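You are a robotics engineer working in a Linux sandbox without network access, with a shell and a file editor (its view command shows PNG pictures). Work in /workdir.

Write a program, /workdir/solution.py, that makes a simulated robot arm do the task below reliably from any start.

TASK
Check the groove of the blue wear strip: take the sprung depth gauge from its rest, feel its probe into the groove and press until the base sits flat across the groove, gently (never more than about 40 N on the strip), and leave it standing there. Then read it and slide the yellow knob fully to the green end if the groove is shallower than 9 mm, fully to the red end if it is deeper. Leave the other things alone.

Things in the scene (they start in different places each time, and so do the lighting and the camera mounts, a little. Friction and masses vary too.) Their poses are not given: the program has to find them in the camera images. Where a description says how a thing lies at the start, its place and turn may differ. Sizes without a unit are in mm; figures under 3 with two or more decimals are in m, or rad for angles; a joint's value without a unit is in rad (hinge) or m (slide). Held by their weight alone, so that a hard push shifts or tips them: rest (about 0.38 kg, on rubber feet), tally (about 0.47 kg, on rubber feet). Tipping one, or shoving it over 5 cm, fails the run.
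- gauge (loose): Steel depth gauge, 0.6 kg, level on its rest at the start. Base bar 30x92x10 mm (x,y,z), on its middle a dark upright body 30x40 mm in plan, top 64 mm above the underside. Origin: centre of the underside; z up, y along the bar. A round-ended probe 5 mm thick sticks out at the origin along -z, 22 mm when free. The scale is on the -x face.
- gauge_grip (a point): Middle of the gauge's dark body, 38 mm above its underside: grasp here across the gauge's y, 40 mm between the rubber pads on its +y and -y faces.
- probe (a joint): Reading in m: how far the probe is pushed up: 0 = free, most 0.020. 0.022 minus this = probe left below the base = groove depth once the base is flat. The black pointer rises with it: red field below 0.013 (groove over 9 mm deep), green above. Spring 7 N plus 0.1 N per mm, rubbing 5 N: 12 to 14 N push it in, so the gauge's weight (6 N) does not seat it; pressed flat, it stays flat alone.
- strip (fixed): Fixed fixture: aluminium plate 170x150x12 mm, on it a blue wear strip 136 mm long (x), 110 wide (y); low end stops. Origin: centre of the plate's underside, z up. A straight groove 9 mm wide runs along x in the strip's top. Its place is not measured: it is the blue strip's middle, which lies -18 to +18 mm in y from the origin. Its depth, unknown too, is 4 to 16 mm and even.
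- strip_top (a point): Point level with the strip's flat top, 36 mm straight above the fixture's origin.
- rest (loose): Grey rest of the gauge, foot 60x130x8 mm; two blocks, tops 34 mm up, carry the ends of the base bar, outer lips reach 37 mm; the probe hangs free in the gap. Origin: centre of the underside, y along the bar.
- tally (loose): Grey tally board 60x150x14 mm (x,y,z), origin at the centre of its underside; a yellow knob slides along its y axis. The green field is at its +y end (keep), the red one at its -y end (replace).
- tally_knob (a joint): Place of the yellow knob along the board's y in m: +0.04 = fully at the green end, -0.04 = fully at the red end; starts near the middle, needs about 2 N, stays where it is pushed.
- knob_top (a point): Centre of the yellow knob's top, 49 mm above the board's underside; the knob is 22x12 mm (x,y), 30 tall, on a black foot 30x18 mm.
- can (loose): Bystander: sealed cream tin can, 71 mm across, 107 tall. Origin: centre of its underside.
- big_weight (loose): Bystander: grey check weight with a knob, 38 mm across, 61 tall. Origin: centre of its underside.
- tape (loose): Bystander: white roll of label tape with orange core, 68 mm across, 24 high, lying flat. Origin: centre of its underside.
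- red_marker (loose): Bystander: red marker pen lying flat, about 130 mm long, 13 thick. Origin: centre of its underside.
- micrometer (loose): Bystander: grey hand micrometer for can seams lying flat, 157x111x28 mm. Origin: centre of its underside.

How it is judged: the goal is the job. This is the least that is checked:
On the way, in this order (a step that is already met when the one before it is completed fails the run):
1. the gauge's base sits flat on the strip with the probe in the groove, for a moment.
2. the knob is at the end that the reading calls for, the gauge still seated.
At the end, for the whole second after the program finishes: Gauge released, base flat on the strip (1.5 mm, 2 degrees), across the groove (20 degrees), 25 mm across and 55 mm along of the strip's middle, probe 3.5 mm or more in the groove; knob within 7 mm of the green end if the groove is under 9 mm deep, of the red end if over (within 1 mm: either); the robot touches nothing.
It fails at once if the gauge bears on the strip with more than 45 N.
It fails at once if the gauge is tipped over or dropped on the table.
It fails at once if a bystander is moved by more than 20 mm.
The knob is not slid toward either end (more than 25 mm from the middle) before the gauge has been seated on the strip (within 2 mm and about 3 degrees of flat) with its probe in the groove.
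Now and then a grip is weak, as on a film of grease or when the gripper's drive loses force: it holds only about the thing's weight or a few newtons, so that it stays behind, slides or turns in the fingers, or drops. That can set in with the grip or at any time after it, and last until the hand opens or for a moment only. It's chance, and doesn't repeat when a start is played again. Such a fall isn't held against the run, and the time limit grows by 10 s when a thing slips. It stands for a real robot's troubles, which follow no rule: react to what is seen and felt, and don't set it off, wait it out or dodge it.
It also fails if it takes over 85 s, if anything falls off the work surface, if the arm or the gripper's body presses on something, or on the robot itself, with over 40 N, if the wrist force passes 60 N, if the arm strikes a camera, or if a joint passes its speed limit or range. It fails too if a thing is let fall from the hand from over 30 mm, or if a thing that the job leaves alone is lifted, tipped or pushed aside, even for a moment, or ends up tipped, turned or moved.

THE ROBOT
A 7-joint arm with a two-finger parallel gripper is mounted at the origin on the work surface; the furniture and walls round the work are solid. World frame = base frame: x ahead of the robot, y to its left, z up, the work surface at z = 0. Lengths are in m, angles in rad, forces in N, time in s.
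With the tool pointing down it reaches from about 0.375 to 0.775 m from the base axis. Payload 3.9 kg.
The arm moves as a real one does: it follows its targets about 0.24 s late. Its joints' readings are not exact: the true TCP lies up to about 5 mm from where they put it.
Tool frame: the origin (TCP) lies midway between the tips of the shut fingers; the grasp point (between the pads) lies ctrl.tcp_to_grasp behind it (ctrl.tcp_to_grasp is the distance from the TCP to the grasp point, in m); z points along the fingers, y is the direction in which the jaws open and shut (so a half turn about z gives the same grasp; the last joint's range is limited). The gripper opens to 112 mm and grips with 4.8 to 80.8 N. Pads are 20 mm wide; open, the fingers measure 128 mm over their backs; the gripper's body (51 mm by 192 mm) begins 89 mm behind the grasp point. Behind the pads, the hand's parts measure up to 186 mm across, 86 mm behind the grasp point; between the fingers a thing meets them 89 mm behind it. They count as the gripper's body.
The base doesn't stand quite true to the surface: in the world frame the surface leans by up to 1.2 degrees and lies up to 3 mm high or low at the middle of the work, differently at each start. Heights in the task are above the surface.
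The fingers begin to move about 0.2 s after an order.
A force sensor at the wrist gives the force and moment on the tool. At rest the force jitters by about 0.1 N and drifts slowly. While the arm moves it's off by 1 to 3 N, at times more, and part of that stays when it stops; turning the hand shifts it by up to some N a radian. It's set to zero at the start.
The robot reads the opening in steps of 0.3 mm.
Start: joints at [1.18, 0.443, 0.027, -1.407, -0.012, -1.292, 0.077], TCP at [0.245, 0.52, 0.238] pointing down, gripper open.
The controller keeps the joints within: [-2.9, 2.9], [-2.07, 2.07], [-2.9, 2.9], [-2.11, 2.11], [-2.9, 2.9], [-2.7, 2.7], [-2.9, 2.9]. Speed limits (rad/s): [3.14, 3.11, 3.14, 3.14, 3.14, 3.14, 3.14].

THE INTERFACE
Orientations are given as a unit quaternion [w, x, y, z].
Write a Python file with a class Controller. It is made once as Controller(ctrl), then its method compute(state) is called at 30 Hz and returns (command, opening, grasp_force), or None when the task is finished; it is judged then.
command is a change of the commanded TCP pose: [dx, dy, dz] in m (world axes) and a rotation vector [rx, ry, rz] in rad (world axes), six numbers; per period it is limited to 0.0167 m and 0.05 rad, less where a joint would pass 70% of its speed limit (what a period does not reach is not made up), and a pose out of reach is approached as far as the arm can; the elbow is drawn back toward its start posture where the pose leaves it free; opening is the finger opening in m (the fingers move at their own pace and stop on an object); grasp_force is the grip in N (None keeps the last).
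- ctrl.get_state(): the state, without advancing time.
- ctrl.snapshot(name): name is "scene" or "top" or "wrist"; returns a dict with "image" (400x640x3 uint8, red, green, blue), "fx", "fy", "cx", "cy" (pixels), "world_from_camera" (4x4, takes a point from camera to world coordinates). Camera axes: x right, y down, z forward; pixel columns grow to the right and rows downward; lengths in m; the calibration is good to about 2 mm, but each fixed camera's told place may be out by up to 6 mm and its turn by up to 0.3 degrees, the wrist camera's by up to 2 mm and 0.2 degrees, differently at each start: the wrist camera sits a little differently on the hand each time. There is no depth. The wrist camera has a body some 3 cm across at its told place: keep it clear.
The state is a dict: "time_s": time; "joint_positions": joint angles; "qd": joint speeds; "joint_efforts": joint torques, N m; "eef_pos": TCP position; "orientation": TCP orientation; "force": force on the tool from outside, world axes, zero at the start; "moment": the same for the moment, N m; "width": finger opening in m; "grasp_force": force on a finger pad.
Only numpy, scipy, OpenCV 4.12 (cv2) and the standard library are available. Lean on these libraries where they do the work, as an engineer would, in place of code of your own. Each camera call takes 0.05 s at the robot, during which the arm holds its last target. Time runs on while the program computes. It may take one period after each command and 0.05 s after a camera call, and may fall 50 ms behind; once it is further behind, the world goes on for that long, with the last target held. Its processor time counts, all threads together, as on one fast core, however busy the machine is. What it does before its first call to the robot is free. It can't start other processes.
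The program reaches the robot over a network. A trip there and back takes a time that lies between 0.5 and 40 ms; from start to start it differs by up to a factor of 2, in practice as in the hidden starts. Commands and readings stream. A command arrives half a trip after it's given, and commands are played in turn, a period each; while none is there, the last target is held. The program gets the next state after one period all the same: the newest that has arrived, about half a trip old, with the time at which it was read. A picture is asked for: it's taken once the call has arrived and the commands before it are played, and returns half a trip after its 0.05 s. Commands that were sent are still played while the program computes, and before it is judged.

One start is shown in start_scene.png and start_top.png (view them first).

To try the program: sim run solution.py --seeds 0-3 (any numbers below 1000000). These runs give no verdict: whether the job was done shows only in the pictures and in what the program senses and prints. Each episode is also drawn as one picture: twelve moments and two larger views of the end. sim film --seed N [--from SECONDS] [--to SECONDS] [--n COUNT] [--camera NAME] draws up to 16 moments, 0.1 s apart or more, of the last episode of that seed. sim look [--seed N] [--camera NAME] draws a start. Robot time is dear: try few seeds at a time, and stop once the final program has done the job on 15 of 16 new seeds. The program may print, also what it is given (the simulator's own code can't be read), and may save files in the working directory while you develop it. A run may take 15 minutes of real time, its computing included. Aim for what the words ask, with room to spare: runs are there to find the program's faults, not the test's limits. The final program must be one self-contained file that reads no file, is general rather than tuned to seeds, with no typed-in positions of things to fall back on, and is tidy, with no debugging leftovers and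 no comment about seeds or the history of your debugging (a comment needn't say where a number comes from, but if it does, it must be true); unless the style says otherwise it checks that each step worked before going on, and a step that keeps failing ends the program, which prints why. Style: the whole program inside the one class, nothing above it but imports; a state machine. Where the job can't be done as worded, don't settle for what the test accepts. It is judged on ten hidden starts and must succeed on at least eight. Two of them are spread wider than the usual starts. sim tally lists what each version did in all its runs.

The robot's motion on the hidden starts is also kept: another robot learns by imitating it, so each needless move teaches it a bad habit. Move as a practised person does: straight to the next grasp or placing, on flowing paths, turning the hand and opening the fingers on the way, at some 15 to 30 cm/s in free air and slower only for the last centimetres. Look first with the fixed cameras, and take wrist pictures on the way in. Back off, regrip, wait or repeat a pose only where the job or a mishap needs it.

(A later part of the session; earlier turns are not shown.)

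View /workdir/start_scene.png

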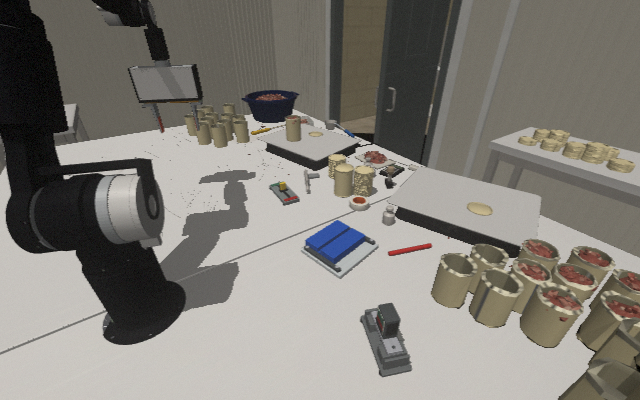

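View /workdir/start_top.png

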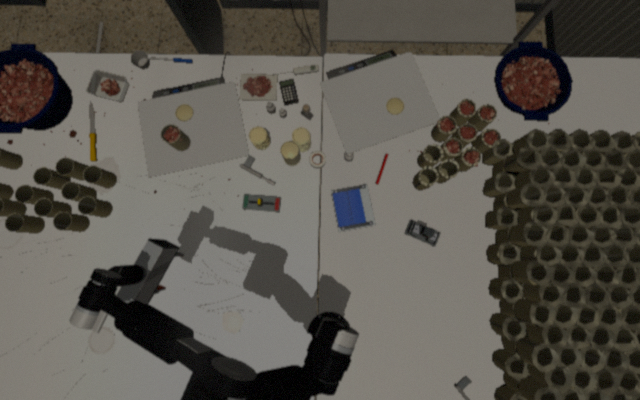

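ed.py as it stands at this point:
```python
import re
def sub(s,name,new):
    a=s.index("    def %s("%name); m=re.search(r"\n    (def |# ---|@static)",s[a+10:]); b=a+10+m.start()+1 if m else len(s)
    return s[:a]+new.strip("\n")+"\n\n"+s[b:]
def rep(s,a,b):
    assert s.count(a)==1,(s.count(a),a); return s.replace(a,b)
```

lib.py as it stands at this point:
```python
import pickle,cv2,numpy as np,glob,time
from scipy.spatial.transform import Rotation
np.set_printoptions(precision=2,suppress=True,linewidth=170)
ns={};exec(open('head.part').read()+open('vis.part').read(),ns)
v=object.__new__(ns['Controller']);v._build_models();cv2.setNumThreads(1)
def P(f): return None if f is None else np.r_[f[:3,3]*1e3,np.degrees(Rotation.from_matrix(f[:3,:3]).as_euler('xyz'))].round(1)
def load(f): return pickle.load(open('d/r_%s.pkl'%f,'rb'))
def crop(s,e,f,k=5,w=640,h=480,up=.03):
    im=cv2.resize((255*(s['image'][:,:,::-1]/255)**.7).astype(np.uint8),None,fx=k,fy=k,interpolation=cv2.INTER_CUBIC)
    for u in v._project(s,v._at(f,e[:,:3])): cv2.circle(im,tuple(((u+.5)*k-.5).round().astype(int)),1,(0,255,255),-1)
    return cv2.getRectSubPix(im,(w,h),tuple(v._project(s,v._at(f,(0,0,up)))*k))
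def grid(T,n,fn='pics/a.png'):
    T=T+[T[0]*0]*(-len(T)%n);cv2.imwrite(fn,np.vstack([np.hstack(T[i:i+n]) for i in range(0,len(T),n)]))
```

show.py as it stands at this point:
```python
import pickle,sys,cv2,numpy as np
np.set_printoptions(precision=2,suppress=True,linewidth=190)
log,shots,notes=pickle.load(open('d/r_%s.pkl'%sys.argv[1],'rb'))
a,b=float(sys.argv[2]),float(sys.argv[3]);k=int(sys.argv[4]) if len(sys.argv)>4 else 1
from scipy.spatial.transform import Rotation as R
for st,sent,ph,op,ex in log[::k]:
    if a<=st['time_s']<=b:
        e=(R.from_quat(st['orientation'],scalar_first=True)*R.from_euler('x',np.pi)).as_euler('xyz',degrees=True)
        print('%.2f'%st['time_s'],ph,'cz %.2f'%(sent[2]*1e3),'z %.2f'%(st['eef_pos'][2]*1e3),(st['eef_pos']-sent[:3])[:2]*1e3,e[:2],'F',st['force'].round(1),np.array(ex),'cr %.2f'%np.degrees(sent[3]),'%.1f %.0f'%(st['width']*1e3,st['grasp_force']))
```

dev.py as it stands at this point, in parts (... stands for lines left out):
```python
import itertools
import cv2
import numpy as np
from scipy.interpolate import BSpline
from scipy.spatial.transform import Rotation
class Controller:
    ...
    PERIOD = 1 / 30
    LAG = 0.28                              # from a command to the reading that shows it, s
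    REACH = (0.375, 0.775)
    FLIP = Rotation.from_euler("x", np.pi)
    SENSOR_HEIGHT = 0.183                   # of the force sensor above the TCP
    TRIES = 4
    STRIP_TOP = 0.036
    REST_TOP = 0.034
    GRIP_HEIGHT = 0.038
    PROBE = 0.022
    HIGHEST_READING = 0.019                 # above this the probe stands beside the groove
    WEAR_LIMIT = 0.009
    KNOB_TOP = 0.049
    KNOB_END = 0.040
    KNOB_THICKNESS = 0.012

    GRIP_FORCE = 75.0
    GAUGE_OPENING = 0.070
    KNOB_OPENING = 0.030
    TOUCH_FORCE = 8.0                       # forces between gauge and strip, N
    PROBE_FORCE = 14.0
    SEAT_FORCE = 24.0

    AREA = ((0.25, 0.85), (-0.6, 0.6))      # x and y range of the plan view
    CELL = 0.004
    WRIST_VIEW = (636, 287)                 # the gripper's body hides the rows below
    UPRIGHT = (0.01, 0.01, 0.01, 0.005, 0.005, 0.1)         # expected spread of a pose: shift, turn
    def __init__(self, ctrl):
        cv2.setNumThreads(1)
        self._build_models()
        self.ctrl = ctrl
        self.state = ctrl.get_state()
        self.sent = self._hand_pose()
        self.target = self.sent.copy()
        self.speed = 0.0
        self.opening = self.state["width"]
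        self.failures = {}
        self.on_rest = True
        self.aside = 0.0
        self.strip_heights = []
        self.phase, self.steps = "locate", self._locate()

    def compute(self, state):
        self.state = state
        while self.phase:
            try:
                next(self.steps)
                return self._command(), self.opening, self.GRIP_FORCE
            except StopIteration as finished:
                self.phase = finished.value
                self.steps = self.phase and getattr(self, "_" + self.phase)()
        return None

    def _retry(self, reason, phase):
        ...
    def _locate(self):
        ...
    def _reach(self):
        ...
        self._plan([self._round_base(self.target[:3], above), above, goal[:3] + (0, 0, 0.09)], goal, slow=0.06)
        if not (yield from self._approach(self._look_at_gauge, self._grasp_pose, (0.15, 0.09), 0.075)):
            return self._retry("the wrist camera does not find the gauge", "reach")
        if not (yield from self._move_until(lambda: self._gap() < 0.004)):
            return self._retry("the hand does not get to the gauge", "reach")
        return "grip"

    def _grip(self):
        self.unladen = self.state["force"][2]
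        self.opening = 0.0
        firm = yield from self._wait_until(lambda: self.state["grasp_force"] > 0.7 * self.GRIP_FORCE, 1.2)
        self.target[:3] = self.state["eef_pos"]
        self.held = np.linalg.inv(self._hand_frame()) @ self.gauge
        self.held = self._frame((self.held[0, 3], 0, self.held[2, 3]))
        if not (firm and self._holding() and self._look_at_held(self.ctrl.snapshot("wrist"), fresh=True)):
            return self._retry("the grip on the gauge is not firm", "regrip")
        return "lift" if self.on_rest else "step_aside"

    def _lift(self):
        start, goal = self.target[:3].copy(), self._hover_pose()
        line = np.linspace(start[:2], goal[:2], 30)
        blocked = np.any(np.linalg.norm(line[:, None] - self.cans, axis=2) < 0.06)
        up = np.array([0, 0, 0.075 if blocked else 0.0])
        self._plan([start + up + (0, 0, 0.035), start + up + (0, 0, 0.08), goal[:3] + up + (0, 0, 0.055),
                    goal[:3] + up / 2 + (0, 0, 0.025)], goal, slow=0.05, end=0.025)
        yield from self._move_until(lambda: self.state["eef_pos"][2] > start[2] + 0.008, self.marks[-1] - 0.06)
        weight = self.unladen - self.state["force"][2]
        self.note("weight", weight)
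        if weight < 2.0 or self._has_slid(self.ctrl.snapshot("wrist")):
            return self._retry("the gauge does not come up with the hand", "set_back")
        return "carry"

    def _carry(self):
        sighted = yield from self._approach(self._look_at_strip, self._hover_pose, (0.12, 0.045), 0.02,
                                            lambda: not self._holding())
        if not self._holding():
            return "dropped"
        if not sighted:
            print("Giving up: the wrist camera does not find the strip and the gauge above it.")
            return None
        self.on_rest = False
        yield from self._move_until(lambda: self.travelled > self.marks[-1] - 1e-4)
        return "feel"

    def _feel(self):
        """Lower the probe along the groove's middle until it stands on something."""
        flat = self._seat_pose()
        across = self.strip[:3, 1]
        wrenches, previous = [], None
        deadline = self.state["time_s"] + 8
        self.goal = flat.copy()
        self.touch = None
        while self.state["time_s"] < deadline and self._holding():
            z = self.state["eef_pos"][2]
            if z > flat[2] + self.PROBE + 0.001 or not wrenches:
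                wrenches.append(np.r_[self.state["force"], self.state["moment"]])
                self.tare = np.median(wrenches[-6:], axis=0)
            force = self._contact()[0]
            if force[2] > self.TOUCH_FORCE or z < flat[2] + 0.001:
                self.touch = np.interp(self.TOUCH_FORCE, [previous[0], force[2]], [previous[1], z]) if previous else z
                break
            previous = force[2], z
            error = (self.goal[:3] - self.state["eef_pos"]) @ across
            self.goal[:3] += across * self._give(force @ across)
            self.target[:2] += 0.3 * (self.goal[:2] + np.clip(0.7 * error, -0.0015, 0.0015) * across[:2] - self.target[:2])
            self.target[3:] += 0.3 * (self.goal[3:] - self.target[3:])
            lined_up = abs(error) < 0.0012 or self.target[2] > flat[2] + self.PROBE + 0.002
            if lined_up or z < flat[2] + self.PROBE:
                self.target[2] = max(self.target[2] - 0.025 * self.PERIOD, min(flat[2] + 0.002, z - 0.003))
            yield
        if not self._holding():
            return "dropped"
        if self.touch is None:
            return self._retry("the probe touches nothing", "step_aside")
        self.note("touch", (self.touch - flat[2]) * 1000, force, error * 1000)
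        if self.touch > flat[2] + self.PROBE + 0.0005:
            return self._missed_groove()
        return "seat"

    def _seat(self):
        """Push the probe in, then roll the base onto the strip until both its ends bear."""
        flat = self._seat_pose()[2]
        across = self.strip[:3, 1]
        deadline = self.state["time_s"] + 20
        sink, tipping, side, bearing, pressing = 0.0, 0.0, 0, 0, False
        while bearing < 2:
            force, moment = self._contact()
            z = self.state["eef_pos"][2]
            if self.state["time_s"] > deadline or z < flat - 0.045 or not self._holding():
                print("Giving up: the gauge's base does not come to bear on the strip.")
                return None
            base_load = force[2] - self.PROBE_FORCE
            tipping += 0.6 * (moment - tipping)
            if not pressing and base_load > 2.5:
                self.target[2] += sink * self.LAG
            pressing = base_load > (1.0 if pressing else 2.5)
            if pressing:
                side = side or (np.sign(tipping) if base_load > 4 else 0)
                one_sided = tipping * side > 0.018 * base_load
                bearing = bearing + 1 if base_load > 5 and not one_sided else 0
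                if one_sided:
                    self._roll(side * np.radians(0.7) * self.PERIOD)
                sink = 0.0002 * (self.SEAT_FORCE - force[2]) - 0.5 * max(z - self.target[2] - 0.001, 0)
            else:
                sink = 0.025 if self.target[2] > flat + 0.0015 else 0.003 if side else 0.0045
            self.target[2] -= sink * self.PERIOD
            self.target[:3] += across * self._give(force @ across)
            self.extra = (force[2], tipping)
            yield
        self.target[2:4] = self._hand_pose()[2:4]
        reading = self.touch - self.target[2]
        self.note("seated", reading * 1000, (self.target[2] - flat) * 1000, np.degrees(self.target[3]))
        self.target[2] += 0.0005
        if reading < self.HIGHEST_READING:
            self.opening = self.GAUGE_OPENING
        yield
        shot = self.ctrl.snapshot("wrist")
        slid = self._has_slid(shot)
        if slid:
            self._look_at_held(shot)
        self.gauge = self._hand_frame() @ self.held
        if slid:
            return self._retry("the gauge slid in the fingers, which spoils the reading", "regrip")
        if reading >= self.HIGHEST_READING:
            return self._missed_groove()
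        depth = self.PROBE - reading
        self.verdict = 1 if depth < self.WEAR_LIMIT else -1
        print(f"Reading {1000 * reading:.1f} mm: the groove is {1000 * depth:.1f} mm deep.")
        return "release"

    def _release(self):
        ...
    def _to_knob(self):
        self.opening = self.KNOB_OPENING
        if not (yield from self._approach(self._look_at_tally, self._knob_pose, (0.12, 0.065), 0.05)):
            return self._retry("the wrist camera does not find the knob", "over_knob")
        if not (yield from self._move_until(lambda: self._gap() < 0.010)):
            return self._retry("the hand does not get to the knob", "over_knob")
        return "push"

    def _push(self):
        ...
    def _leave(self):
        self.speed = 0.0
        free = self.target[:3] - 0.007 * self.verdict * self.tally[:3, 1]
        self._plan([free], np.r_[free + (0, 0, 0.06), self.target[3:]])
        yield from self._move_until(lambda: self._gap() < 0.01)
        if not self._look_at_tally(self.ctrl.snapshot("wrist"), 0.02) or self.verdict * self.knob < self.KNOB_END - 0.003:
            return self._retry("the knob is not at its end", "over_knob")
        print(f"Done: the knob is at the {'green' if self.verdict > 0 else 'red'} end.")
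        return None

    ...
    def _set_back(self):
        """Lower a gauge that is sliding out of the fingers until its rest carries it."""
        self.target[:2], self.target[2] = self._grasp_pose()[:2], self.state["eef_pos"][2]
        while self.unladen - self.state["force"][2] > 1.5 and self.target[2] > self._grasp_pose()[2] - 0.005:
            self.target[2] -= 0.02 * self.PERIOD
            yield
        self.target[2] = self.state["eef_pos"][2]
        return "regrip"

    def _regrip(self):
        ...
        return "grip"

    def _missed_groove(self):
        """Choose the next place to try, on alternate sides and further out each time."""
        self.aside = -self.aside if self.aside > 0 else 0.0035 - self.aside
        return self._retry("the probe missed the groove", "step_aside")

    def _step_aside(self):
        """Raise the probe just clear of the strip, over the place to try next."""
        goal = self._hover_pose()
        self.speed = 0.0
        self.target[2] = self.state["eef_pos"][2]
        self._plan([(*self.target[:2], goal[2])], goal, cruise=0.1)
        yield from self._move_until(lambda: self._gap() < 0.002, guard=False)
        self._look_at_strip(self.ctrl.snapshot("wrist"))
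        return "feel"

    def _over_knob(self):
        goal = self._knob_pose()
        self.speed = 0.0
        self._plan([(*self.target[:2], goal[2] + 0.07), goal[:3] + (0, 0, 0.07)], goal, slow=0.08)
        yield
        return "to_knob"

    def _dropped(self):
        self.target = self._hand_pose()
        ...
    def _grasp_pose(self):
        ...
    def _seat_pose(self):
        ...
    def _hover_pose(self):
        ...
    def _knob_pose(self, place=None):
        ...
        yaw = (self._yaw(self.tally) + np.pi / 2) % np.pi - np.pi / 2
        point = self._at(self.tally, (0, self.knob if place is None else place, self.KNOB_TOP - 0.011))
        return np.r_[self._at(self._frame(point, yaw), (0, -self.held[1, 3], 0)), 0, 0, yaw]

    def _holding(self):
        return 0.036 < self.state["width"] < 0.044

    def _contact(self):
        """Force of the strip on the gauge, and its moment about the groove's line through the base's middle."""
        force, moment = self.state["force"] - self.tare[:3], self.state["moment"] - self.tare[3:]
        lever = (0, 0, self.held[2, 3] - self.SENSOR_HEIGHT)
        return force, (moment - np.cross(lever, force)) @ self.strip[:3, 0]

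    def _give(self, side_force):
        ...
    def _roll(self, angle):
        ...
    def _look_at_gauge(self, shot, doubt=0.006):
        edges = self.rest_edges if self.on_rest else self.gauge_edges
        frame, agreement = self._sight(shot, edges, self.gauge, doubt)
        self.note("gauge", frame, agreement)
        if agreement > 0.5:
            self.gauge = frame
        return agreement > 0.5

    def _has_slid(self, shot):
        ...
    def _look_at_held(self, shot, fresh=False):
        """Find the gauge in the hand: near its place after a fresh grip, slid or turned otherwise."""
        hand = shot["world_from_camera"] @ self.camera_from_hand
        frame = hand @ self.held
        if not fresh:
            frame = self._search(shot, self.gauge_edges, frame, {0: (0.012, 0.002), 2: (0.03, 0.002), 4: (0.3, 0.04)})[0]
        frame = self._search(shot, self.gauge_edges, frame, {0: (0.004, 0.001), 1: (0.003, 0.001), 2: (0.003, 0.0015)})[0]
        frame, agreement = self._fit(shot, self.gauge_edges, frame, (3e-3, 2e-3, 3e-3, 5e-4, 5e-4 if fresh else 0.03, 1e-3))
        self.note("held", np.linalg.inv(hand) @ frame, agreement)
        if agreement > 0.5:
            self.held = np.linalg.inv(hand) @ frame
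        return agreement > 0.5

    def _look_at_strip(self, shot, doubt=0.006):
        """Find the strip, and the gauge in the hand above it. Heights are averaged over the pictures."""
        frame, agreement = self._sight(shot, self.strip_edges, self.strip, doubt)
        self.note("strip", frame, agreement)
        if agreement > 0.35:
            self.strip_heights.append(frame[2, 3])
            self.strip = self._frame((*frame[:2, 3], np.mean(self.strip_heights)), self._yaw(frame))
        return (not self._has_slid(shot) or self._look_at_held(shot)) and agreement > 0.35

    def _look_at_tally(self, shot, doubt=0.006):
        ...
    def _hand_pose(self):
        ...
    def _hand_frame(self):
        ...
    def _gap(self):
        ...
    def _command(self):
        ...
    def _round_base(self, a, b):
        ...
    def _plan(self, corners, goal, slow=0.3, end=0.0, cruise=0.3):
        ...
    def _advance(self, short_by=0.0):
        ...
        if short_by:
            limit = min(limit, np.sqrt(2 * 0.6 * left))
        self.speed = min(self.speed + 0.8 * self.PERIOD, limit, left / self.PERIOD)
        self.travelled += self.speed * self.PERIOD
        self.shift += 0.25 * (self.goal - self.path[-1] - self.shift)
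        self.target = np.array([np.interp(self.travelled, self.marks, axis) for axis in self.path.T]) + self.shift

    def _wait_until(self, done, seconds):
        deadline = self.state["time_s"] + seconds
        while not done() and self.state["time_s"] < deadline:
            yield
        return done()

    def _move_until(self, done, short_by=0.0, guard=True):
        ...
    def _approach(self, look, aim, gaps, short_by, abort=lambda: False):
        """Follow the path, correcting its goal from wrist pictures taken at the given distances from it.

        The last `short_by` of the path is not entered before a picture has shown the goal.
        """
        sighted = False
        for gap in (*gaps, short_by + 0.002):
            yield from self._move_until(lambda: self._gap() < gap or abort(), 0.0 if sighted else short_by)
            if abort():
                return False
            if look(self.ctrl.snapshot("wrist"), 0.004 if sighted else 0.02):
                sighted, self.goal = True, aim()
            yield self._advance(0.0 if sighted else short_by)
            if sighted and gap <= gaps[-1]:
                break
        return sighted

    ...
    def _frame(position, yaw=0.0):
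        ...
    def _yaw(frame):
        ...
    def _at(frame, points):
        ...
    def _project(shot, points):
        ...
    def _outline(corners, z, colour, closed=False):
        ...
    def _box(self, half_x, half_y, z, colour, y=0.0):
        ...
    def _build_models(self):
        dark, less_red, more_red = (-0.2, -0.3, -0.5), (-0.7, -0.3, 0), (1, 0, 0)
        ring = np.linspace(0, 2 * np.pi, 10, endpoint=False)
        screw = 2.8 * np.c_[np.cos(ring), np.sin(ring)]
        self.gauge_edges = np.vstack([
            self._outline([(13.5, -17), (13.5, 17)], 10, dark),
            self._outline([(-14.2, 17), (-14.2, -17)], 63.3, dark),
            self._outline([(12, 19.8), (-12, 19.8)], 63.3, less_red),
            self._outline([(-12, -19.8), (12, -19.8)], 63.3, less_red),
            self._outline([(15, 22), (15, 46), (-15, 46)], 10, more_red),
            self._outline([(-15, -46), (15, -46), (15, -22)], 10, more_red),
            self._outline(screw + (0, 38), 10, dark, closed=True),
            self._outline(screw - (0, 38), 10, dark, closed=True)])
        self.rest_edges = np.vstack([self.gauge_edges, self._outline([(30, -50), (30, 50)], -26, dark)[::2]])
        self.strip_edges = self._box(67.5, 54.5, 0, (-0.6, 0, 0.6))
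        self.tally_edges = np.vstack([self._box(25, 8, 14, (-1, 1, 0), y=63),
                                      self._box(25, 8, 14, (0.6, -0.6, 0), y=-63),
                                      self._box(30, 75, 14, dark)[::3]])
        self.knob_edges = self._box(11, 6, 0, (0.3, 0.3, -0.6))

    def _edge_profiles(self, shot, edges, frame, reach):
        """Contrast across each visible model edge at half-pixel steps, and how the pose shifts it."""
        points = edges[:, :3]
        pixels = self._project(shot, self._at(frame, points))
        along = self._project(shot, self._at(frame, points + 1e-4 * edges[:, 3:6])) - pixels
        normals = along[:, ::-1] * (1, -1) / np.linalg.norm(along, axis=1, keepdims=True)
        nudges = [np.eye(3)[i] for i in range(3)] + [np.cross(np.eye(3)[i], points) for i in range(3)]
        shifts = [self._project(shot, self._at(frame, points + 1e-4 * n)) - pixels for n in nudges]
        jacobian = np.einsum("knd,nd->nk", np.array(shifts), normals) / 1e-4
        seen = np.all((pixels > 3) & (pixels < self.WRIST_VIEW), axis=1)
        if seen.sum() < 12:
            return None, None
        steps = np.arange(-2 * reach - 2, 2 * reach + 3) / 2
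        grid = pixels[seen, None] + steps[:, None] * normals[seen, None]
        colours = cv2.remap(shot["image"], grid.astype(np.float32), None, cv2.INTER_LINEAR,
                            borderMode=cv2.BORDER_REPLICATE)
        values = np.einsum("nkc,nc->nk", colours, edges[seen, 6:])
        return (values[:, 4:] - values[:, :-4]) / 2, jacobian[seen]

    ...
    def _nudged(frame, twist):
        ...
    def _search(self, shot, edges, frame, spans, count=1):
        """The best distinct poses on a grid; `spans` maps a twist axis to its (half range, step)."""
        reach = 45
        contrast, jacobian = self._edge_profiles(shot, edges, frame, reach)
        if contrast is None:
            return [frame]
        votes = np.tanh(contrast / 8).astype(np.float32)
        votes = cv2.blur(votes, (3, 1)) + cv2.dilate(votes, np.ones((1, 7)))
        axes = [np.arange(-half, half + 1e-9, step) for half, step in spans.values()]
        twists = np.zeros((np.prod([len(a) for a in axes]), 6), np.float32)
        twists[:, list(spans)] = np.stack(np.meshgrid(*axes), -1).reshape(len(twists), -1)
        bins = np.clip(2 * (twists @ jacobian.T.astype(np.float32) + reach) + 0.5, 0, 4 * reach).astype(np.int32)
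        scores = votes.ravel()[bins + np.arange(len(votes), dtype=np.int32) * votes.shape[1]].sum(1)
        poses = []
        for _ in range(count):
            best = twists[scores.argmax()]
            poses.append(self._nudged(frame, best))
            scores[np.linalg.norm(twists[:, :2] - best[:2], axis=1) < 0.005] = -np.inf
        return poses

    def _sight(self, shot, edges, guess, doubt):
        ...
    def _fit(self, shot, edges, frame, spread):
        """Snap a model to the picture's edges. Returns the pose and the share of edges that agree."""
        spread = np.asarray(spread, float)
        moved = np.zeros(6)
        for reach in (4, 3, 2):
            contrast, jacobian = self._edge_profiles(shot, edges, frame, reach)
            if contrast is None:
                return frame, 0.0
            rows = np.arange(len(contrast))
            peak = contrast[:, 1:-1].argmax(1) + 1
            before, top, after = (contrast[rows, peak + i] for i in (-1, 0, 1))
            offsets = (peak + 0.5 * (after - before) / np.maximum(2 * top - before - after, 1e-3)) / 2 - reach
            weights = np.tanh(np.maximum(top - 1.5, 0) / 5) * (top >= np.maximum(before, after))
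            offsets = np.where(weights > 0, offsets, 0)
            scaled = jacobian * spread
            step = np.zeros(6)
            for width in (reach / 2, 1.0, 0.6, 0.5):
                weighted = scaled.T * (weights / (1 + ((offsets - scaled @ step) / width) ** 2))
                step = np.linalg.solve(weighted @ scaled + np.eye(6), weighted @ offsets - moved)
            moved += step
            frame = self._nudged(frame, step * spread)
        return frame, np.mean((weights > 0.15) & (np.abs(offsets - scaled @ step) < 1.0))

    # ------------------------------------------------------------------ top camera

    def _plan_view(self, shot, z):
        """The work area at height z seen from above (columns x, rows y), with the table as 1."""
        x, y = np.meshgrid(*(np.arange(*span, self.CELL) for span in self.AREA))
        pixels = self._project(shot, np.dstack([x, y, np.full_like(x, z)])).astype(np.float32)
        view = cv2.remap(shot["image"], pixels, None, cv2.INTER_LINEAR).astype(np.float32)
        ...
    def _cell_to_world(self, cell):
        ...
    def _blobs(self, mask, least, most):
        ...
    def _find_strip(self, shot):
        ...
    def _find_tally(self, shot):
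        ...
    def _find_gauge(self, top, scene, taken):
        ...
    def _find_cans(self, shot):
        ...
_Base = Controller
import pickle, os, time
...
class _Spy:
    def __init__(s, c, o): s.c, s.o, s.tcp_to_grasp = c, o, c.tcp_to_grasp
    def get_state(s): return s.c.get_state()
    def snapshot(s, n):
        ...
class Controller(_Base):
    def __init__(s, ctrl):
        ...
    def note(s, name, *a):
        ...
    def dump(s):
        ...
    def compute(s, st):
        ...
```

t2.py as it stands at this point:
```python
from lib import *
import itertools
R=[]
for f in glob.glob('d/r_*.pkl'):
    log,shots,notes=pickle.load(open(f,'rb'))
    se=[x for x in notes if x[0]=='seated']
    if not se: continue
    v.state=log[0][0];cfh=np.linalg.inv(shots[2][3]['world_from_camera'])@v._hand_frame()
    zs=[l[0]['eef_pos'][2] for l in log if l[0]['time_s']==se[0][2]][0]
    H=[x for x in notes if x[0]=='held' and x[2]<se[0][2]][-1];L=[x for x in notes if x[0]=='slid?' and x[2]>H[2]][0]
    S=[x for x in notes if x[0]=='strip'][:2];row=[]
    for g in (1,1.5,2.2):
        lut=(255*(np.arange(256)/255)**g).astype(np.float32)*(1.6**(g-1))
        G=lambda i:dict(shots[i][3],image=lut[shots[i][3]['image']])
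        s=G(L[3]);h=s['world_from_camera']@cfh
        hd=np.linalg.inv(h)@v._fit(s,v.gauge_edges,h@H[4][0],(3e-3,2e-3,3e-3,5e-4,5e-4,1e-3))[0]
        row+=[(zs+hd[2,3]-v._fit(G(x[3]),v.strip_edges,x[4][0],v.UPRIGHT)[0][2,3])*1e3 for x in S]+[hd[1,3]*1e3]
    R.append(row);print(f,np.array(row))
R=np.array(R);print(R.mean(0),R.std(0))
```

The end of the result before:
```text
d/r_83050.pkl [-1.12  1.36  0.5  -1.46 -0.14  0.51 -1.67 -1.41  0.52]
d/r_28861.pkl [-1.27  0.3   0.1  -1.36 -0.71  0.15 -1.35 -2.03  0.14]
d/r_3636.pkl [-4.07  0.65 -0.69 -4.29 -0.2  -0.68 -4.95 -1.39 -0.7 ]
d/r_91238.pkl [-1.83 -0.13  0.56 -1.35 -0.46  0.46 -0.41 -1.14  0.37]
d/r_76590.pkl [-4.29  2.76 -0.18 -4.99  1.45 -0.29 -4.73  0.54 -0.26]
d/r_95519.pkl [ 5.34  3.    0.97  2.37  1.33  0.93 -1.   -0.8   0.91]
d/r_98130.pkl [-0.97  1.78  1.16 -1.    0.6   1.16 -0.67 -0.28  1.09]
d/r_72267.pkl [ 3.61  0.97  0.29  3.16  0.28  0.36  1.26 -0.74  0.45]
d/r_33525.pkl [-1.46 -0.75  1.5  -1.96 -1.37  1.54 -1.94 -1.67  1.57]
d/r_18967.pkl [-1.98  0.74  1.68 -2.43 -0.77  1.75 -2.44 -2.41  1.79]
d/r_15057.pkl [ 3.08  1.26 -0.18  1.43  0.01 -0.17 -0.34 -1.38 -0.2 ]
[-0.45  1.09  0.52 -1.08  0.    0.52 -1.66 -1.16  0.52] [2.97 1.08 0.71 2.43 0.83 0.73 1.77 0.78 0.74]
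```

```bash
cd /workdir; python3 - <<'E'
from ed import *
s=open('vis.part').read()
s=rep(s,"def _edge_profiles(self, shot, edges, frame, reach):","def _edge_profiles(self, shot, edges, frame, reach, exact=False):")
s=rep(s,'''        values = np.einsum(''','''        if exact:       # blur acts on light, which goes about as the square of the pixel value
            colours = colours.astype(float) ** 2 / (2 * colours.mean((1, 2), keepdims=True) + 1)
        values = np.einsum(''')
s=rep(s,'''            contrast, jacobian = self._edge_profiles(shot, edges, frame, reach)
            if contrast is None:
                return frame, 0.0''','''            contrast, jacobian = self._edge_profiles(shot, edges, frame, reach, exact=True)
            if contrast is None:
                return frame, 0.0''')
s=rep(s,"self._box(67.5, 54.5,","self._box(67.7, 54.7,")
s=rep(s,"(0.3, 0.3, -0.6)","(0, 0.7, -0.7)")
s=rep(s,'''    # ------------------------------------------------------------------ top camera''','''    def _find_knob(self, shot, board):
        """The knob's place along the board, or None if there is no yellow on its track."""
        x, y = np.meshgrid(np.arange(-0.014, 0.0141, 0.001), np.arange(-0.055, 0.0551, 0.001))
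        pixels = self._project(shot, self._at(board, np.dstack([x, y, np.full_like(x, 0.04)])))
        red, green, blue = cv2.split(cv2.remap(shot["image"], pixels.astype(np.float32), None, cv2.INTER_LINEAR))
        yellow = (green > 35) & (blue < 0.6 * green) & (green > 0.68 * red) & (0.9 * green < red)
        if yellow.sum() < 60:
            return None
        knob = board @ self._frame((0, y[yellow].mean(), self.KNOB_TOP))
        knob = self._search(shot, self.knob_edges, knob, {1: (0.004, 0.001)})[0]
        knob, _ = self._fit(shot, self.knob_edges, knob, (1e-3, 3e-3, 5e-4, 1e-3, 1e-3, 1e-3))
        return (np.linalg.inv(board) @ knob)[1, 3]

    # ------------------------------------------------------------------ fixed cameras''')
open('vis.part','w').write(s)

s=open('head.part').read()
s=sub(s,'_look_at_tally','''
    def _look_at_tally(self, shot, doubt=0.02):
        board, agreement = self._sight(shot, self.tally_edges, self.tally, doubt)
        knob = self._find_knob(shot, board) if agreement > 0.45 else None
        self.note("tally", board, agreement, (knob or 0) * 1000)
        if knob is not None:
            self.tally, self.knob = board, knob
        return knob is not None
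''')
s=rep(s,'self._look_at_tally(self.ctrl.snapshot("wrist"), 0.02)','self._look_at_tally(self.ctrl.snapshot("wrist"))')
s=rep(s,'''            self.strip_heights.append(frame[2, 3])
            self.strip = self._frame((*frame[:2, 3], np.mean(self.strip_heights)), self._yaw(frame))
''','''            self.strip = self._frame(frame[:3, 3], self._yaw(frame))
''')
s=rep(s," Heights are averaged over the pictures.","")
s=rep(s,"        self.strip_heights = []\n","")
s=rep(s,"self._command(), self.opening, self.GRIP_FORCE","self._command(), self.opening, self.grip_force")
s=rep(s,"    GRIP_FORCE = 75.0\n","    CLOSING_FORCE = 30.0\n    HOLDING_FORCE = 75.0\n")
s=rep(s,'''        self.opening = self.state["width"]\n''','''        self.opening, self.grip_force = self.state["width"], self.CLOSING_FORCE\n''')
s=sub(s,'_grip','''
    def _grip(self):
        """Close lightly and ease upward meanwhile: squaring the gauge presses its bar on what it stands on."""
        self.unladen = self.state["force"][2]
        self.opening, self.grip_force = 0.0, self.CLOSING_FORCE
        yield from self._wait_until(lambda: self.state["width"] < 0.064, 1.0)
        self.target[2] += 0.002
        firm = yield from self._wait_until(lambda: self.state["grasp_force"] > 0.7 * self.CLOSING_FORCE, 0.8)
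        x, _, z = (np.linalg.inv(self._hand_frame()) @ self.gauge)[:3, 3]
        self.held = self._frame((x, 0, z))
        if not (firm and self._holding()):
            return self._retry("the grip on the gauge is not firm", "regrip")
        return "lift"
''')
s=sub(s,'_lift','''
    def _lift(self):
        """Start on the way to the groove, straight up until the gauge is felt and seen to come along."""
        start, goal = self.target[:3].copy(), self._hover_pose()
        self.speed = 0.0
        if np.linalg.norm(goal[:2] - start[:2]) < 0.01:
            self._plan([(*start[:2], goal[2])], goal, cruise=0.1)
        else:
            line = np.linspace(start[:2], goal[:2], 30)
            blocked = np.any(np.linalg.norm(line[:, None] - self.cans, axis=2) < 0.06)
            up = np.array([0, 0, 0.075 if blocked else 0.0])
            self._plan([start + up + (0, 0, 0.035), start + up + (0, 0, 0.08), goal[:3] + up + (0, 0, 0.055),
                        goal[:3] + up / 2 + (0, 0, 0.025)], goal, slow=0.05, end=0.025)
        short_by = max(self.marks[-1] - 0.06, 0)
        yield from self._move_until(lambda: self.state["eef_pos"][2] > start[2], short_by, guard=False)
        self.grip_force = self.HOLDING_FORCE
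        yield from self._move_until(lambda: self.state["eef_pos"][2] > start[2] + 0.008, short_by, guard=False)
        weight, gripped = self.unladen - self.state["force"][2], self.held[2, 3]
        self.note("weight", weight, self.state["grasp_force"])
        if not self.on_rest:
            yield from self._move_until(lambda: self._gap() < 0.003)
            weight = self.unladen - self.state["force"][2]
        shot = self.ctrl.snapshot("wrist")
        if (weight < 3.5 or self.state["grasp_force"] < 0.7 * self.CLOSING_FORCE
                or not self._look_at_held(shot, fresh=True) or self.held[2, 3] < gripped - 0.006):
            return self._retry("the gauge does not come up with the hand", "set_back" if self.on_rest else "feel")
        if self.on_rest:
            return "carry"
        self._look_at_strip(shot)
        return "feel"
''')
s=rep(s,'''            if not pressing and base_load > 2.5:
                self.target[2] += sink * self.LAG
''','''            descent = (heights[0][1] - z) / max(self.state["time_s"] - heights[0][0], self.PERIOD)
            heights = [*heights[-3:], (self.state["time_s"], z)]
            if not pressing and base_load > 2.5:
                self.target[2] += max(sink, 1.3 * descent) * self.LAG
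''')
s=rep(s,'''        sink, tipping, side, bearing, pressing = 0.0, 0.0, 0, 0, False
''','''        sink, tipping, side, bearing, pressing = 0.0, 0.0, 0, 0, False
        heights = [(self.state["time_s"], self.state["eef_pos"][2])]
''')
s=rep(s,'''                sink = 0.0002 * (self.SEAT_FORCE - force[2]) - 0.5 * max(z - self.target[2] - 0.001, 0)
''','''                sink = np.interp(force[2] - self.SEAT_FORCE, (-8, 0, 3, 15), (0.0016, 0, -0.001, -0.012))
                sink -= 0.5 * max(z - self.target[2] - 0.001, 0)
''')
s=rep(s,"sink = 0.025 if self.target[2] > flat + 0.0015 else 0.003 if side else 0.0045","sink = 0.003 if side else np.interp(self.target[2] - flat, (0, 0.002, 0.004), (0.0045, 0.008, 0.025))")
s=rep(s,"min(flat[2] + 0.002, z - 0.003)","min(flat[2] + 0.003, z - 0.004)")
s=rep(s,'''            if look(self.ctrl.snapshot("wrist"), 0.004 if sighted else 0.02):
                sighted, self.goal = True, aim()
''','''            if look(self.ctrl.snapshot("wrist"), 0.004 if sighted else 0.02):
                sighted, self.goal = True, aim()
                yield from self._move_until(lambda: self._unblended() < 0.008, short_by)
''')
s=rep(s,'''    def _wait_until(''','''    def _unblended(self):
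        return np.linalg.norm((self.goal - self.path[-1] - self.shift)[:3])

    def _wait_until(''')
s=rep(s,"        if agreement > 0.5:\n            self.gauge = frame\n        return agreement > 0.5","        if agreement > 0.45:\n            self.gauge = frame\n        return agreement > 0.45")
open('head.part','w').write(s)
E
sed -i 's/for g in (1,1.5,2.2)/for g in (1,)/' t2.py; python3 t2.py | tail -1
cat > t3.py <<'E'
from lib import *
for f in glob.glob('d/r_*.pkl'):
    log,shots,notes=pickle.load(open(f,'rb'))
    o=[]
    for n,ph,t,i,a in notes:
        if n=='gauge':
            fr,q=v._sight(shots[i][3],v.rest_edges,a[0]@v._frame((.009,-.011,.004),.07),.02);o.append('G %.2f %s'%(q,P(fr)[[2,5]]))
    for n,ph,t,i,a in [x for x in notes if x[0]=='tally'][:3]:
        fr,q=v._sight(shots[i][3],v.tally_edges,a[0],.02);o.append('T %.2f %.1f'%(q,1e3*(v._find_knob(shots[i][3],fr) or 9)))
    print(f[4:9],*o)
E
python3 t3.py
```

```text
[-0.6   0.05  0.52] [1.78 0.8  0.73]
83050 G 0.77 [39.5 16. ] G 0.82 [32.4 15.8] T 0.82 -2.7 T 0.78 -2.0 T 0.64 -35.3
87196 G 0.75 [36.6 -5.7] G 0.67 [37.6 -5.4] G 0.47 [39.9 -5.4]
28861 G 0.79 [ 34.7 -22.1] G 0.85 [ 36.5 -22.4] T 0.78 -6.5 T 0.75 -7.0 T 0.71 40.5
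3636. G 0.81 [30.2 22.3] G 0.83 [30.1 22.2] G 0.55 [33.5 22.1] T 0.87 -3.8 T 0.75 -2.7 T 0.73 42.1
91238 G 0.90 [ 28.9 -14.8] G 0.96 [ 28.2 -14.9] T 0.66 -2.1 T 0.75 -1.6 T 0.74 40.5
76590 G 0.75 [29.6  7.4] G 0.75 [28.   7.9] G 0.61 [32.   7.8] G 0.62 [30.8  7.6] T 0.66 9.4 T 0.72 8.4 T 0.63 -39.1
95519 G 0.69 [34.9 -2.6] G 0.71 [35.2 -2.5]
98130 G 0.90 [31.9 -0.6] G 0.80 [34.2 -0.5] T 0.71 3.0 T 0.72 3.2 T 0.66 40.3
72267 G 0.70 [39.5  9.2] G 0.75 [39.   9.3] T 0.89 -5.0 T 0.77 -4.6 T 0.72 37.3
33525 G 0.68 [34.7 -3.7] G 0.60 [35.9 -3.7] T 0.97 8.7 T 0.75 9.6 T 0.72 40.9
18967 G 0.82 [30.7  0.4] G 0.82 [33.   0.1] T 0.78 -8.4 T 0.79 -7.9 T 0.75 40.8
15057 G 0.65 [37.7  2.3] G 0.73 [38.9  2.1] T 0.77 8.2 T 0.75 8.4 T 0.68 -39.7
```

```bash
cd /workdir; python3 - <<'E'
from ed import *
s=open('head.part').read()
s=rep(s,'''        return "lift"
''','''        return "lift" if self.on_rest else "step_aside"
''')
s=sub(s,'_lift','''
    def _lift(self):
        """Start on the way to the groove, straight up until the gauge is felt and seen to come along."""
        start, goal = self.target[:3].copy(), self._hover_pose()
        line = np.linspace(start[:2], goal[:2], 30)
        blocked = np.any(np.linalg.norm(line[:, None] - self.cans, axis=2) < 0.06)
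        up = np.array([0, 0, 0.075 if blocked else 0.0])
        self.speed = 0.0
        self._plan([start + up + (0, 0, 0.035), start + up + (0, 0, 0.08), goal[:3] + up + (0, 0, 0.055),
                    goal[:3] + up / 2 + (0, 0, 0.025)], goal, slow=0.05, end=0.025)
        for rise, force in ((0, self.CLOSING_FORCE), (0.008, self.HOLDING_FORCE)):
            self.grip_force = force
            yield from self._move_until(lambda: self.state["eef_pos"][2] > start[2] + rise,
                                        self.marks[-1] - 0.06, guard=False)
        gripped = self.held[2, 3]
        self.note("weight", self._weight(), self.state["grasp_force"])
        if (self._weight() < 3.5 or not self._look_at_held(self.ctrl.snapshot("wrist"), fresh=True)
                or self.held[2, 3] < gripped - 0.006):
            return self._retry("the gauge does not come up with the hand", "set_back")
        return "carry"
''')
s=sub(s,'_step_aside','''
    def _step_aside(self):
        """Raise the probe just clear of the strip, over the place to try next."""
        goal = self._hover_pose()
        self.speed = 0.0
        self._plan([(*self.target[:2], goal[2])], goal, cruise=0.1)
        yield from self._move_until(lambda: self._weight() > 2 or self._gap() < 0.02, guard=False)
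        self.grip_force = self.HOLDING_FORCE
        yield from self._move_until(lambda: self._gap() < 0.003, guard=False)
        shot = self.ctrl.snapshot("wrist")
        self._look_at_held(shot, fresh=True)
        self._look_at_strip(shot)
        return "feel"
''')
s=rep(s,'''    def _contact(self):''','''    def _weight(self):
        return self.unladen - self.state["force"][2]

    def _contact(self):''')
s=rep(s,'while self.unladen - self.state["force"][2] > 1.5','while self._weight() > 1.5')
s=rep(s,'''                self.tare = np.median(wrenches[-6:], axis=0)
''','''                self.tare = np.median(wrenches[-6:], axis=0)
                self.hung_free = self.unladen - self.tare[2] > 3
                self.tare[2] = min(self.tare[2], self.unladen - 4.5)
''')
s=rep(s,'''        if slid:
            return self._retry(''','''        if slid or not self.hung_free:
            return self._retry(''')
open('head.part','w').write(s)
E
python3 show.py 72267 11.8 13.5 2 | cut -c1-90
cat head.part vis.part hook.part > dev.py; sim run dev.py --seeds 5,7,8,11,13-16 | grep -v "drawn\|slid? -\?0\.[0-5]"
```

```text
11.81 to_knob cz 41.08 z 53.17 [0.83 1.55] [ 0.05 -0.16] F [-0.3  0.3 -0.8] [25.59 -0.13] 
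11.88 push cz 40.47 z 48.77 [ 1.04 -1.78] [-0.02 -0.14] F [-0.1  0.3 -0.9] [25.59 -0.13] c
11.94 push cz 39.54 z 45.99 [ 1.48 -6.01] [-0.07 -0.14] F [-0.4  0.4  0.1] [25.59 -0.13] c
12.01 push cz 38.61 z 44.35 [ 2.03 -9.75] [-0.1  -0.17] F [ 0.4 -0.4  0.2] [25.59 -0.13] c
12.07 push cz 37.68 z 42.85 [  1.74 -12.67] [-0.11 -0.12] F [ 0.1 -0.3  0.5] [25.59 -0.13]
12.14 push cz 36.75 z 41.02 [  0.5  -15.06] [-0.15  0.02] F [0.  0.1 0.7] [25.59 -0.13] cr
12.21 push cz 35.83 z 39.40 [ -0.44 -16.54] [-0.19  0.13] F [-1.3 -0.2 -0.5] [25.59 -0.13]
12.28 push cz 34.90 z 38.56 [  0.03 -16.8 ] [-0.16  0.09] F [-1.9 -2.4  2.3] [25.59 -0.13]
12.34 push cz 33.97 z 37.90 [  0.91 -16.92] [-0.13  0.  ] F [-0.6 -2.2  1.2] [25.59 -0.13]
12.41 push cz 33.04 z 37.22 [  1.7  -16.69] [-0.08 -0.09] F [-1.1 -1.8  1.4] [25.59 -0.13]
12.47 push cz 32.12 z 36.45 [  2.27 -16.28] [-0.03 -0.16] F [-0.6 -1.5  1.6] [25.59 -0.13]
12.54 push cz 31.19 z 35.62 [  2.71 -15.88] [ 0.02 -0.22] F [-0.2 -1.7  2.3] [25.59 -0.13]
12.61 push cz 30.34 z 34.75 [  2.83 -15.27] [ 0.06 -0.24] F [-0.1 -1.5  2.5] [25.59 -0.13]
12.68 push cz 29.87 z 33.89 [  2.52 -13.37] [ 0.06 -0.21] F [-0.  -1.5  1.8] [25.59 -0.13]
12.74 push cz 29.41 z 33.00 [  2.18 -11.61] [ 0.05 -0.18] F [-0.2 -1.4  2.2] [25.59 -0.13]
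12.81 push cz 28.94 z 32.12 [  1.84 -10.18] [ 0.03 -0.15] F [-0.1 -1.5  2.4] [25.59 -0.13]
12.88 push cz 28.48 z 31.38 [ 1.57 -9.21] [ 0.02 -0.13] F [ 0.4 -1.5  2.6] [25.59 -0.13] c
12.94 push cz 28.13 z 30.75 [ 1.31 -8.14] [ 0.02 -0.11] F [-0.1 -1.7  1.7] [25.59 -0.13] c
13.01 push cz 28.13 z 30.22 [ 0.97 -5.83] [ 0.01 -0.1 ] F [ 0.4 -1.7  2.1] [25.59 -0.13] c
13.07 push cz 28.13 z 29.74 [ 0.68 -3.72] [ 0.01 -0.09] F [ 0.3 -1.7  2. ] [25.59 -0.13] c
13.14 leave cz 29.56 z 29.32 [-0.09  0.84] [ 0.01 -0.09] F [-0.2 -1.4  1.7] [25.59 -0.13] 
13.21 leave cz 32.82 z 29.05 [-0.51  4.12] [ 0.02 -0.08] F [ 0.3 -1.7  1.8] [25.59 -0.13] 
13.28 leave cz 40.12 z 29.03 [-0.73  6.07] [ 0.03 -0.07] F [ 0.2 -0.7  0.7] [25.59 -0.13] 
13.34 leave cz 51.12 z 29.02 [-1.21  6.96] [ 0.02 -0.  ] F [ 0.   0.8 -0.1] [25.59 -0.13] 
13.41 leave cz 64.44 z 29.18 [-2.39  6.39] [-0.12  0.21] F [-0.4  0.8 -0.9] [25.59 -0.13] 
13.47 leave cz 75.24 z 32.17 [-3.82  5.  ] [-0.27  0.41] F [-0.8 -0.5 -1.8] [25.59 -0.13] 
seed 5: ran (24.22 s)
  peaks (forces smoothed over 0.04 s; joint_speed as a share of its limit): {'wrist_N': 40.29, 'joint_speed': 0.28}
  printed:
    1.82 reach gauge [386.4 335.   36.8   0.1   0.1  -5.8] 0.74
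    2.21 reach gauge [386.2 335.8  37.4   0.2   0.2  -5.5] 0.7
    3.83 lift weight 7.82 74.89
    3.83 lift held [  0.6   0.1 -24.3   0.    0.    0. ] 0.67
    4.88 carry strip [516.3 116.9  36.    0.2   0.1  -6. ] 0.86
    4.88 carry slid? -3.63 0.74
    4.88 carry held [  6.7  -0.1 -10.9   0.   -5.7   0. ] 0.5
    5.42 carry strip [515.1 117.5  35.2  -0.    0.   -5.9] 0.55
    5.42 carry slid? -3.64 0.71
    5.42 carry held [  1.9  -0.1 -20.5   0.    2.9   0. ] 0.62
    6.50 feel touch 20.17 [-0.27 -1.29 11.8 ] -1.46
    /workdir/d/r_87196.pkl
    11.17 seat seated 10.96 9.21 0.48
    Reading 11.0 mm: the groove is 11.0 mm deep.
    11.92 release left [-1.3 -0.8  0.3  0.6 -0.2 -0.1] 0.76
    11.9 s: the gauge did not stay seated; trying again.
    11.92 regrip gauge [513.6 116.6  35.6   0.6  -0.2  -5.9] 0.74
    14.41 step_aside held [  0.1  -0.1 -25.6   0.   -0.   -0. ] 0.7
    14.41 step_aside strip [515.3 118.1  34.8   0.   -0.1  -5.9] 0.63
    15.69 feel touch 12.77 [-1.2  -1.14 12.07] 0.13
    17.23 seat seated 10.65 2.12 0.11
    Reading 10.7 mm: the groove is 11.3 mm deep.
    17.98 release left [ 1.  -0.5  1.7  0.2 -0.2  0.3] 0.73
    19.86 to_knob tally [ 423.  -312.3   -3.9    0.     0.   -37. ] 0.9 5.11
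    20.34 to_knob tally [ 423.8 -312.1   -4.3    0.1    0.   -37. ] 0.68 4.44
    22.12 push pushed -0.73 2.63
    22.82 leave tally [ 423.2 -312.3   -4.3    0.     0.1  -37. ] 0.64 -39.93
    Done: the knob is at the red end.
seed 7: ran (16.09 s)
  peaks (forces smoothed over 0.04 s; joint_speed as a share of its limit): {'wrist_N': 22.12, 'joint_speed': 0.31}
  printed:
    3.27 reach gauge [ 511.7 -222.7   32.     0.1   -0.4   -0.4] 0.81
    3.73 reach gauge [ 512.9 -221.3   34.1    0.2   -0.5   -0.5] 0.75
    5.27 lift weight 6.72 74.92
    5.27 lift held [  1.1   1.2 -26.2   0.   -0.    0. ] 0.95
    6.38 carry strip [542.6  39.5  38.9  -0.    0.1  -7.2] 0.81
    6.92 carry strip [544.1  39.3  38.5   0.    0.1  -7.4] 0.65
    8.40 feel touch 15.06 [-2.04  0.88 11.73] -0.34
    9.77 seat seated 15.02 0.04 0.02
    Reading 15.0 mm: the groove is 7.0 mm deep.
    10.51 release left [ 1.2  0.4 -0.9  0.  -0.1  0.1] 0.79
    12.02 to_knob tally [413.6 316.2   9.8   0.    0.1 -23.3] 0.74 2.72
    12.37 to_knob tally [413.6 316.9   9.7   0.1   0.1 -23.5] 0.74 2.98
    14.01 push pushed -0.77 1.95
    14.71 leave tally [413.1 317.2   9.7   0.1   0.1 -23.5] 0.64 40.39
    Done: the knob is at the green end.
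    /workdir/d/r_98130.pkl
seed 8: ran (15.69 s)
  peaks (forces smoothed over 0.04 s; joint_speed as a share of its limit): {'wrist_N': 47.18, 'joint_speed': 0.27}
  printed:
    1.84 reach gauge [396.7 232.5  35.3  -0.1  -0.1  -3. ] 0.69
    2.25 reach gauge [396.2 233.9  34.2  -0.2  -0.2  -2.4] 0.73
    3.86 lift weight 7.15 74.91
    3.86 lift held [  0.2   1.  -25.4  -0.   -0.    0. ] 0.89
    5.91 carry strip [542.5 -82.5  35.3  -0.    0.    8.2] 0.63
    6.45 carry strip [542.7 -80.9  35.2   0.    0.    8.5] 0.56
    7.67 feel touch 13.63 [-1.16  0.29 10.07] -0.2
    /workdir/d/r_95519.pkl
    9.17 seat seated 12.82 0.81 0.09
    Reading 12.8 mm: the groove is 9.2 mm deep.
    9.91 release left [ 1.6 -1.   0.2 -0.   0.1 -0.2] 0.83
    11.38 to_knob tally [ 415.  -366.3    6.1    0.     0.   -27.7] 0.89 4.18
    11.79 to_knob tally [ 415.6 -365.2    4.3    0.     0.1  -27.5] 0.78 3.65
    13.60 push pushed -0.65 3.41
    14.30 leave tally [ 414.9 -365.7    4.4   -0.     0.1  -27.8] 0.7 -39.32
    Done: the knob is at the red end.
seed 11: ran (14.0 s)
  peaks (forces smoothed over 0.04 s; joint_speed as a share of its limit): {'wrist_N': 36.54, 'joint_speed': 0.4}
  printed:
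    1.72 reach gauge [393.5 285.3  29.8  -0.   -0.3   7.4] 0.67
    2.17 reach gauge [392.3 287.   27.8  -0.1  -0.5   7.7] 0.74
    3.78 lift weight 7.75 74.76
    3.78 lift held [ -0.5  -0.3 -25.4  -0.   -0.    0. ] 0.78
    4.63 carry strip [438.2  83.6  36.8  -0.3  -0.1 -13.3] 0.68
    5.22 carry strip [436.6  83.9  30.   -0.   -0.  -13.2] 0.58
    6.47 feel touch 13.08 [-1.55  1.01 12.12] -0.31
    7.63 seat seated 11.68 1.41 0.08
    Reading 11.7 mm: the groove is 10.3 mm deep.
    /workdir/d/r_76590.pkl
    8.38 release left [ 1.  -0.2  3.1  0.  -0.1 -0. ] 0.78
    9.62 to_knob tally [ 411.4 -160.8    2.5    0.     0.     6.7] 0.73 9.11
    9.99 to_knob tally [ 411.1 -158.7   -0.6    0.     0.1    6.9] 0.7 8.49
    11.91 push pushed -0.74 2.24
    12.61 leave tally [ 410.2 -159.5    1.6   -0.     0.1    6.8] 0.62 -39.2
    Done: the knob is at the red end.
seed 13: ran (16.85 s, 0.06 s of it while the program computed)
  peaks (forces smoothed over 0.04 s; joint_speed as a share of its limit): {'wrist_N': 16.26, 'joint_speed': 0.23}
  printed:
    3.28 reach gauge [ 399.2 -223.6   35.5    0.    -0.2   -7.9] 0.89
    3.73 reach gauge [ 399.6 -222.7   35.5   -0.    -0.3   -7.7] 0.89
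    5.35 lift weight 6.63 75.0
    5.35 lift held [ -0.1  -0.7 -27.6  -0.   -0.    0. ] 0.9
    6.46 carry strip [492.4  24.4  37.5  -0.1   0.2  -6.5] 0.85
    6.97 carry strip [493.9  24.   37.3   0.    0.1  -6.6] 0.66
    8.62 feel touch 5.93 [-1.1   0.31  9.71] -0.12
    10.28 seat seated 6.86 -0.93 -0.08
    Reading 6.9 mm: the groove is 15.1 mm deep.
    11.03 release left [ 2.4 -0.3 -0.3 -0.1  0.  -0.4] 0.82
    12.48 to_knob tally [487.3 308.9   7.1   0.    0.   28.2] 0.93 7.25
    12.83 to_knob tally [488.2 309.6   7.2   0.    0.1  27.7] 0.8 8.34
    14.75 push pushed -0.6 2.76
    15.45 leave tally [488.4 307.2   7.3   0.    0.2  28.1] 0.75 -39.27
    Done: the knob is at the red end.
    /workdir/d/r_26959.pkl
seed 14: ran (14.19 s)
  peaks (forces smoothed over 0.04 s; joint_speed as a share of its limit): {'wrist_N': 30.23, 'joint_speed': 0.18}
  printed:
    1.45 reach gauge [393.6 349.3  30.3  -0.1  -0.1  26.7] 0.81
    1.87 reach gauge [393.8 352.5  37.6  -0.2   0.2  26.6] 0.86
    3.45 lift weight 6.59 74.73
    3.45 lift held [ -1.4  -0.1 -31.9  -0.   -0.   -0. ] 0.76
    4.97 carry strip [548.1 -22.4  38.2   0.    0.   10.4] 0.83
    5.52 carry strip [547.4 -22.   36.8  -0.   -0.   10.7] 0.58
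    6.90 feel touch 13.83 [-1.43  1.02 11.48] -0.26
    8.13 seat seated 13.39 0.43 -0.01
    Reading 13.4 mm: the groove is 8.6 mm deep.
    8.88 release left [ 1.2 -1.2 -1.7 -0.1 -0.1  0.4] 0.81
    10.17 to_knob tally [ 400.9 -236.4    4.7   -0.    -0.1   -5.6] 0.75 12.74
    10.58 to_knob tally [ 402.2 -235.8    4.2   -0.    -0.    -6.1] 0.79 11.3
    12.07 push pushed -0.44 3.0
    12.80 leave tally [ 402.1 -232.9    4.8   -0.     0.    -6.2] 0.69 39.52
    Done: the knob is at the green end.
    /workdir/d/r_73352.pkl
seed 15: ran (13.91 s, 0.05 s of it while the program computed)
  peaks (forces smoothed over 0.04 s; joint_speed as a share of its limit): {'wrist_N': 31.39, 'joint_speed': 0.29}
  printed:
    2.33 reach gauge [563.1 147.8  31.1   0.1   0.1 -12.8] 0.81
    2.74 reach gauge [562.9 149.3  31.9   0.2   0.1 -12.5] 0.78
    4.28 lift weight 7.12 74.9
    4.28 lift held [  1.8   2.4 -19.4   0.   -0.    0. ] 0.8
    5.33 carry strip [ 500.2 -102.5   34.9    0.1    0.2  -13. ] 0.72
    5.94 carry strip [ 499.  -101.    30.3   -0.     0.   -12.8] 0.56
    7.22 feel touch 11.62 [-1.39  0.82 11.84] -0.03
    7.75 seat seated 8.24 3.37 -0.01
    Reading 8.2 mm: the groove is 13.8 mm deep.
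    8.49 release left [ 0.7  0.3  3.4 -0.1  0.   0. ] 0.81
    9.68 to_knob tally [ 381.2 -307.    -4.1    0.1    0.    -4.3] 0.66 -0.69
    10.08 to_knob tally [ 381.8 -304.5   -6.3    0.1    0.1   -4.1] 0.72 0.64
    11.82 push pushed -0.64 3.46
    12.53 leave tally [ 382.7 -304.1   -2.     0.1    0.1   -2.9] 0.74 -40.22
    Done: the knob is at the red end.
    /workdir/d/r_85102.pkl
seed 16: ran (17.08 s, 0.08 s of it while the program computed)
  peaks (forces smoothed over 0.04 s; joint_speed as a share of its limit): {'wrist_N': 16.97, 'joint_speed': 0.41}
  printed:
    3.27 reach gauge [ 530.5 -181.6   36.8   -0.     0.1   26.7] 0.87
    3.72 reach gauge [ 531.  -180.8   37.8   -0.     0.2   26.7] 0.91
    5.29 lift weight 8.0 74.91
    5.29 lift held [  1.6   0.4 -24.4  -0.   -0.   -0. ] 0.93
    6.47 carry strip [570.4 101.1  38.6  -0.3   0.3  -4. ] 0.89
    7.03 carry strip [571.8 101.1  38.6   0.    0.1  -4.2] 0.66
    8.77 feel touch 6.71 [-1.75  0.46 12.03] -0.11
    11.10 seat seated 7.38 -0.67 -0.45
    Reading 7.4 mm: the groove is 14.6 mm deep.
    11.85 release left [ 2.5 -0.5 -1.3 -0.5 -0.  -0.1] 0.82
    12.97 to_knob tally [503.3 283.1   5.3  -0.    0.   -1. ] 0.85 -1.51
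    13.31 to_knob tally [503.6 283.8   6.1  -0.    0.1  -1.5] 0.76 -1.39
    14.99 push pushed -0.69 2.72
    15.69 leave tally [502.9 281.6   5.2  -0.    0.1  -1.6] 0.75 -38.82
    Done: the knob is at the red end.
    /workdir/d/r_88540.pkl
8 run
```

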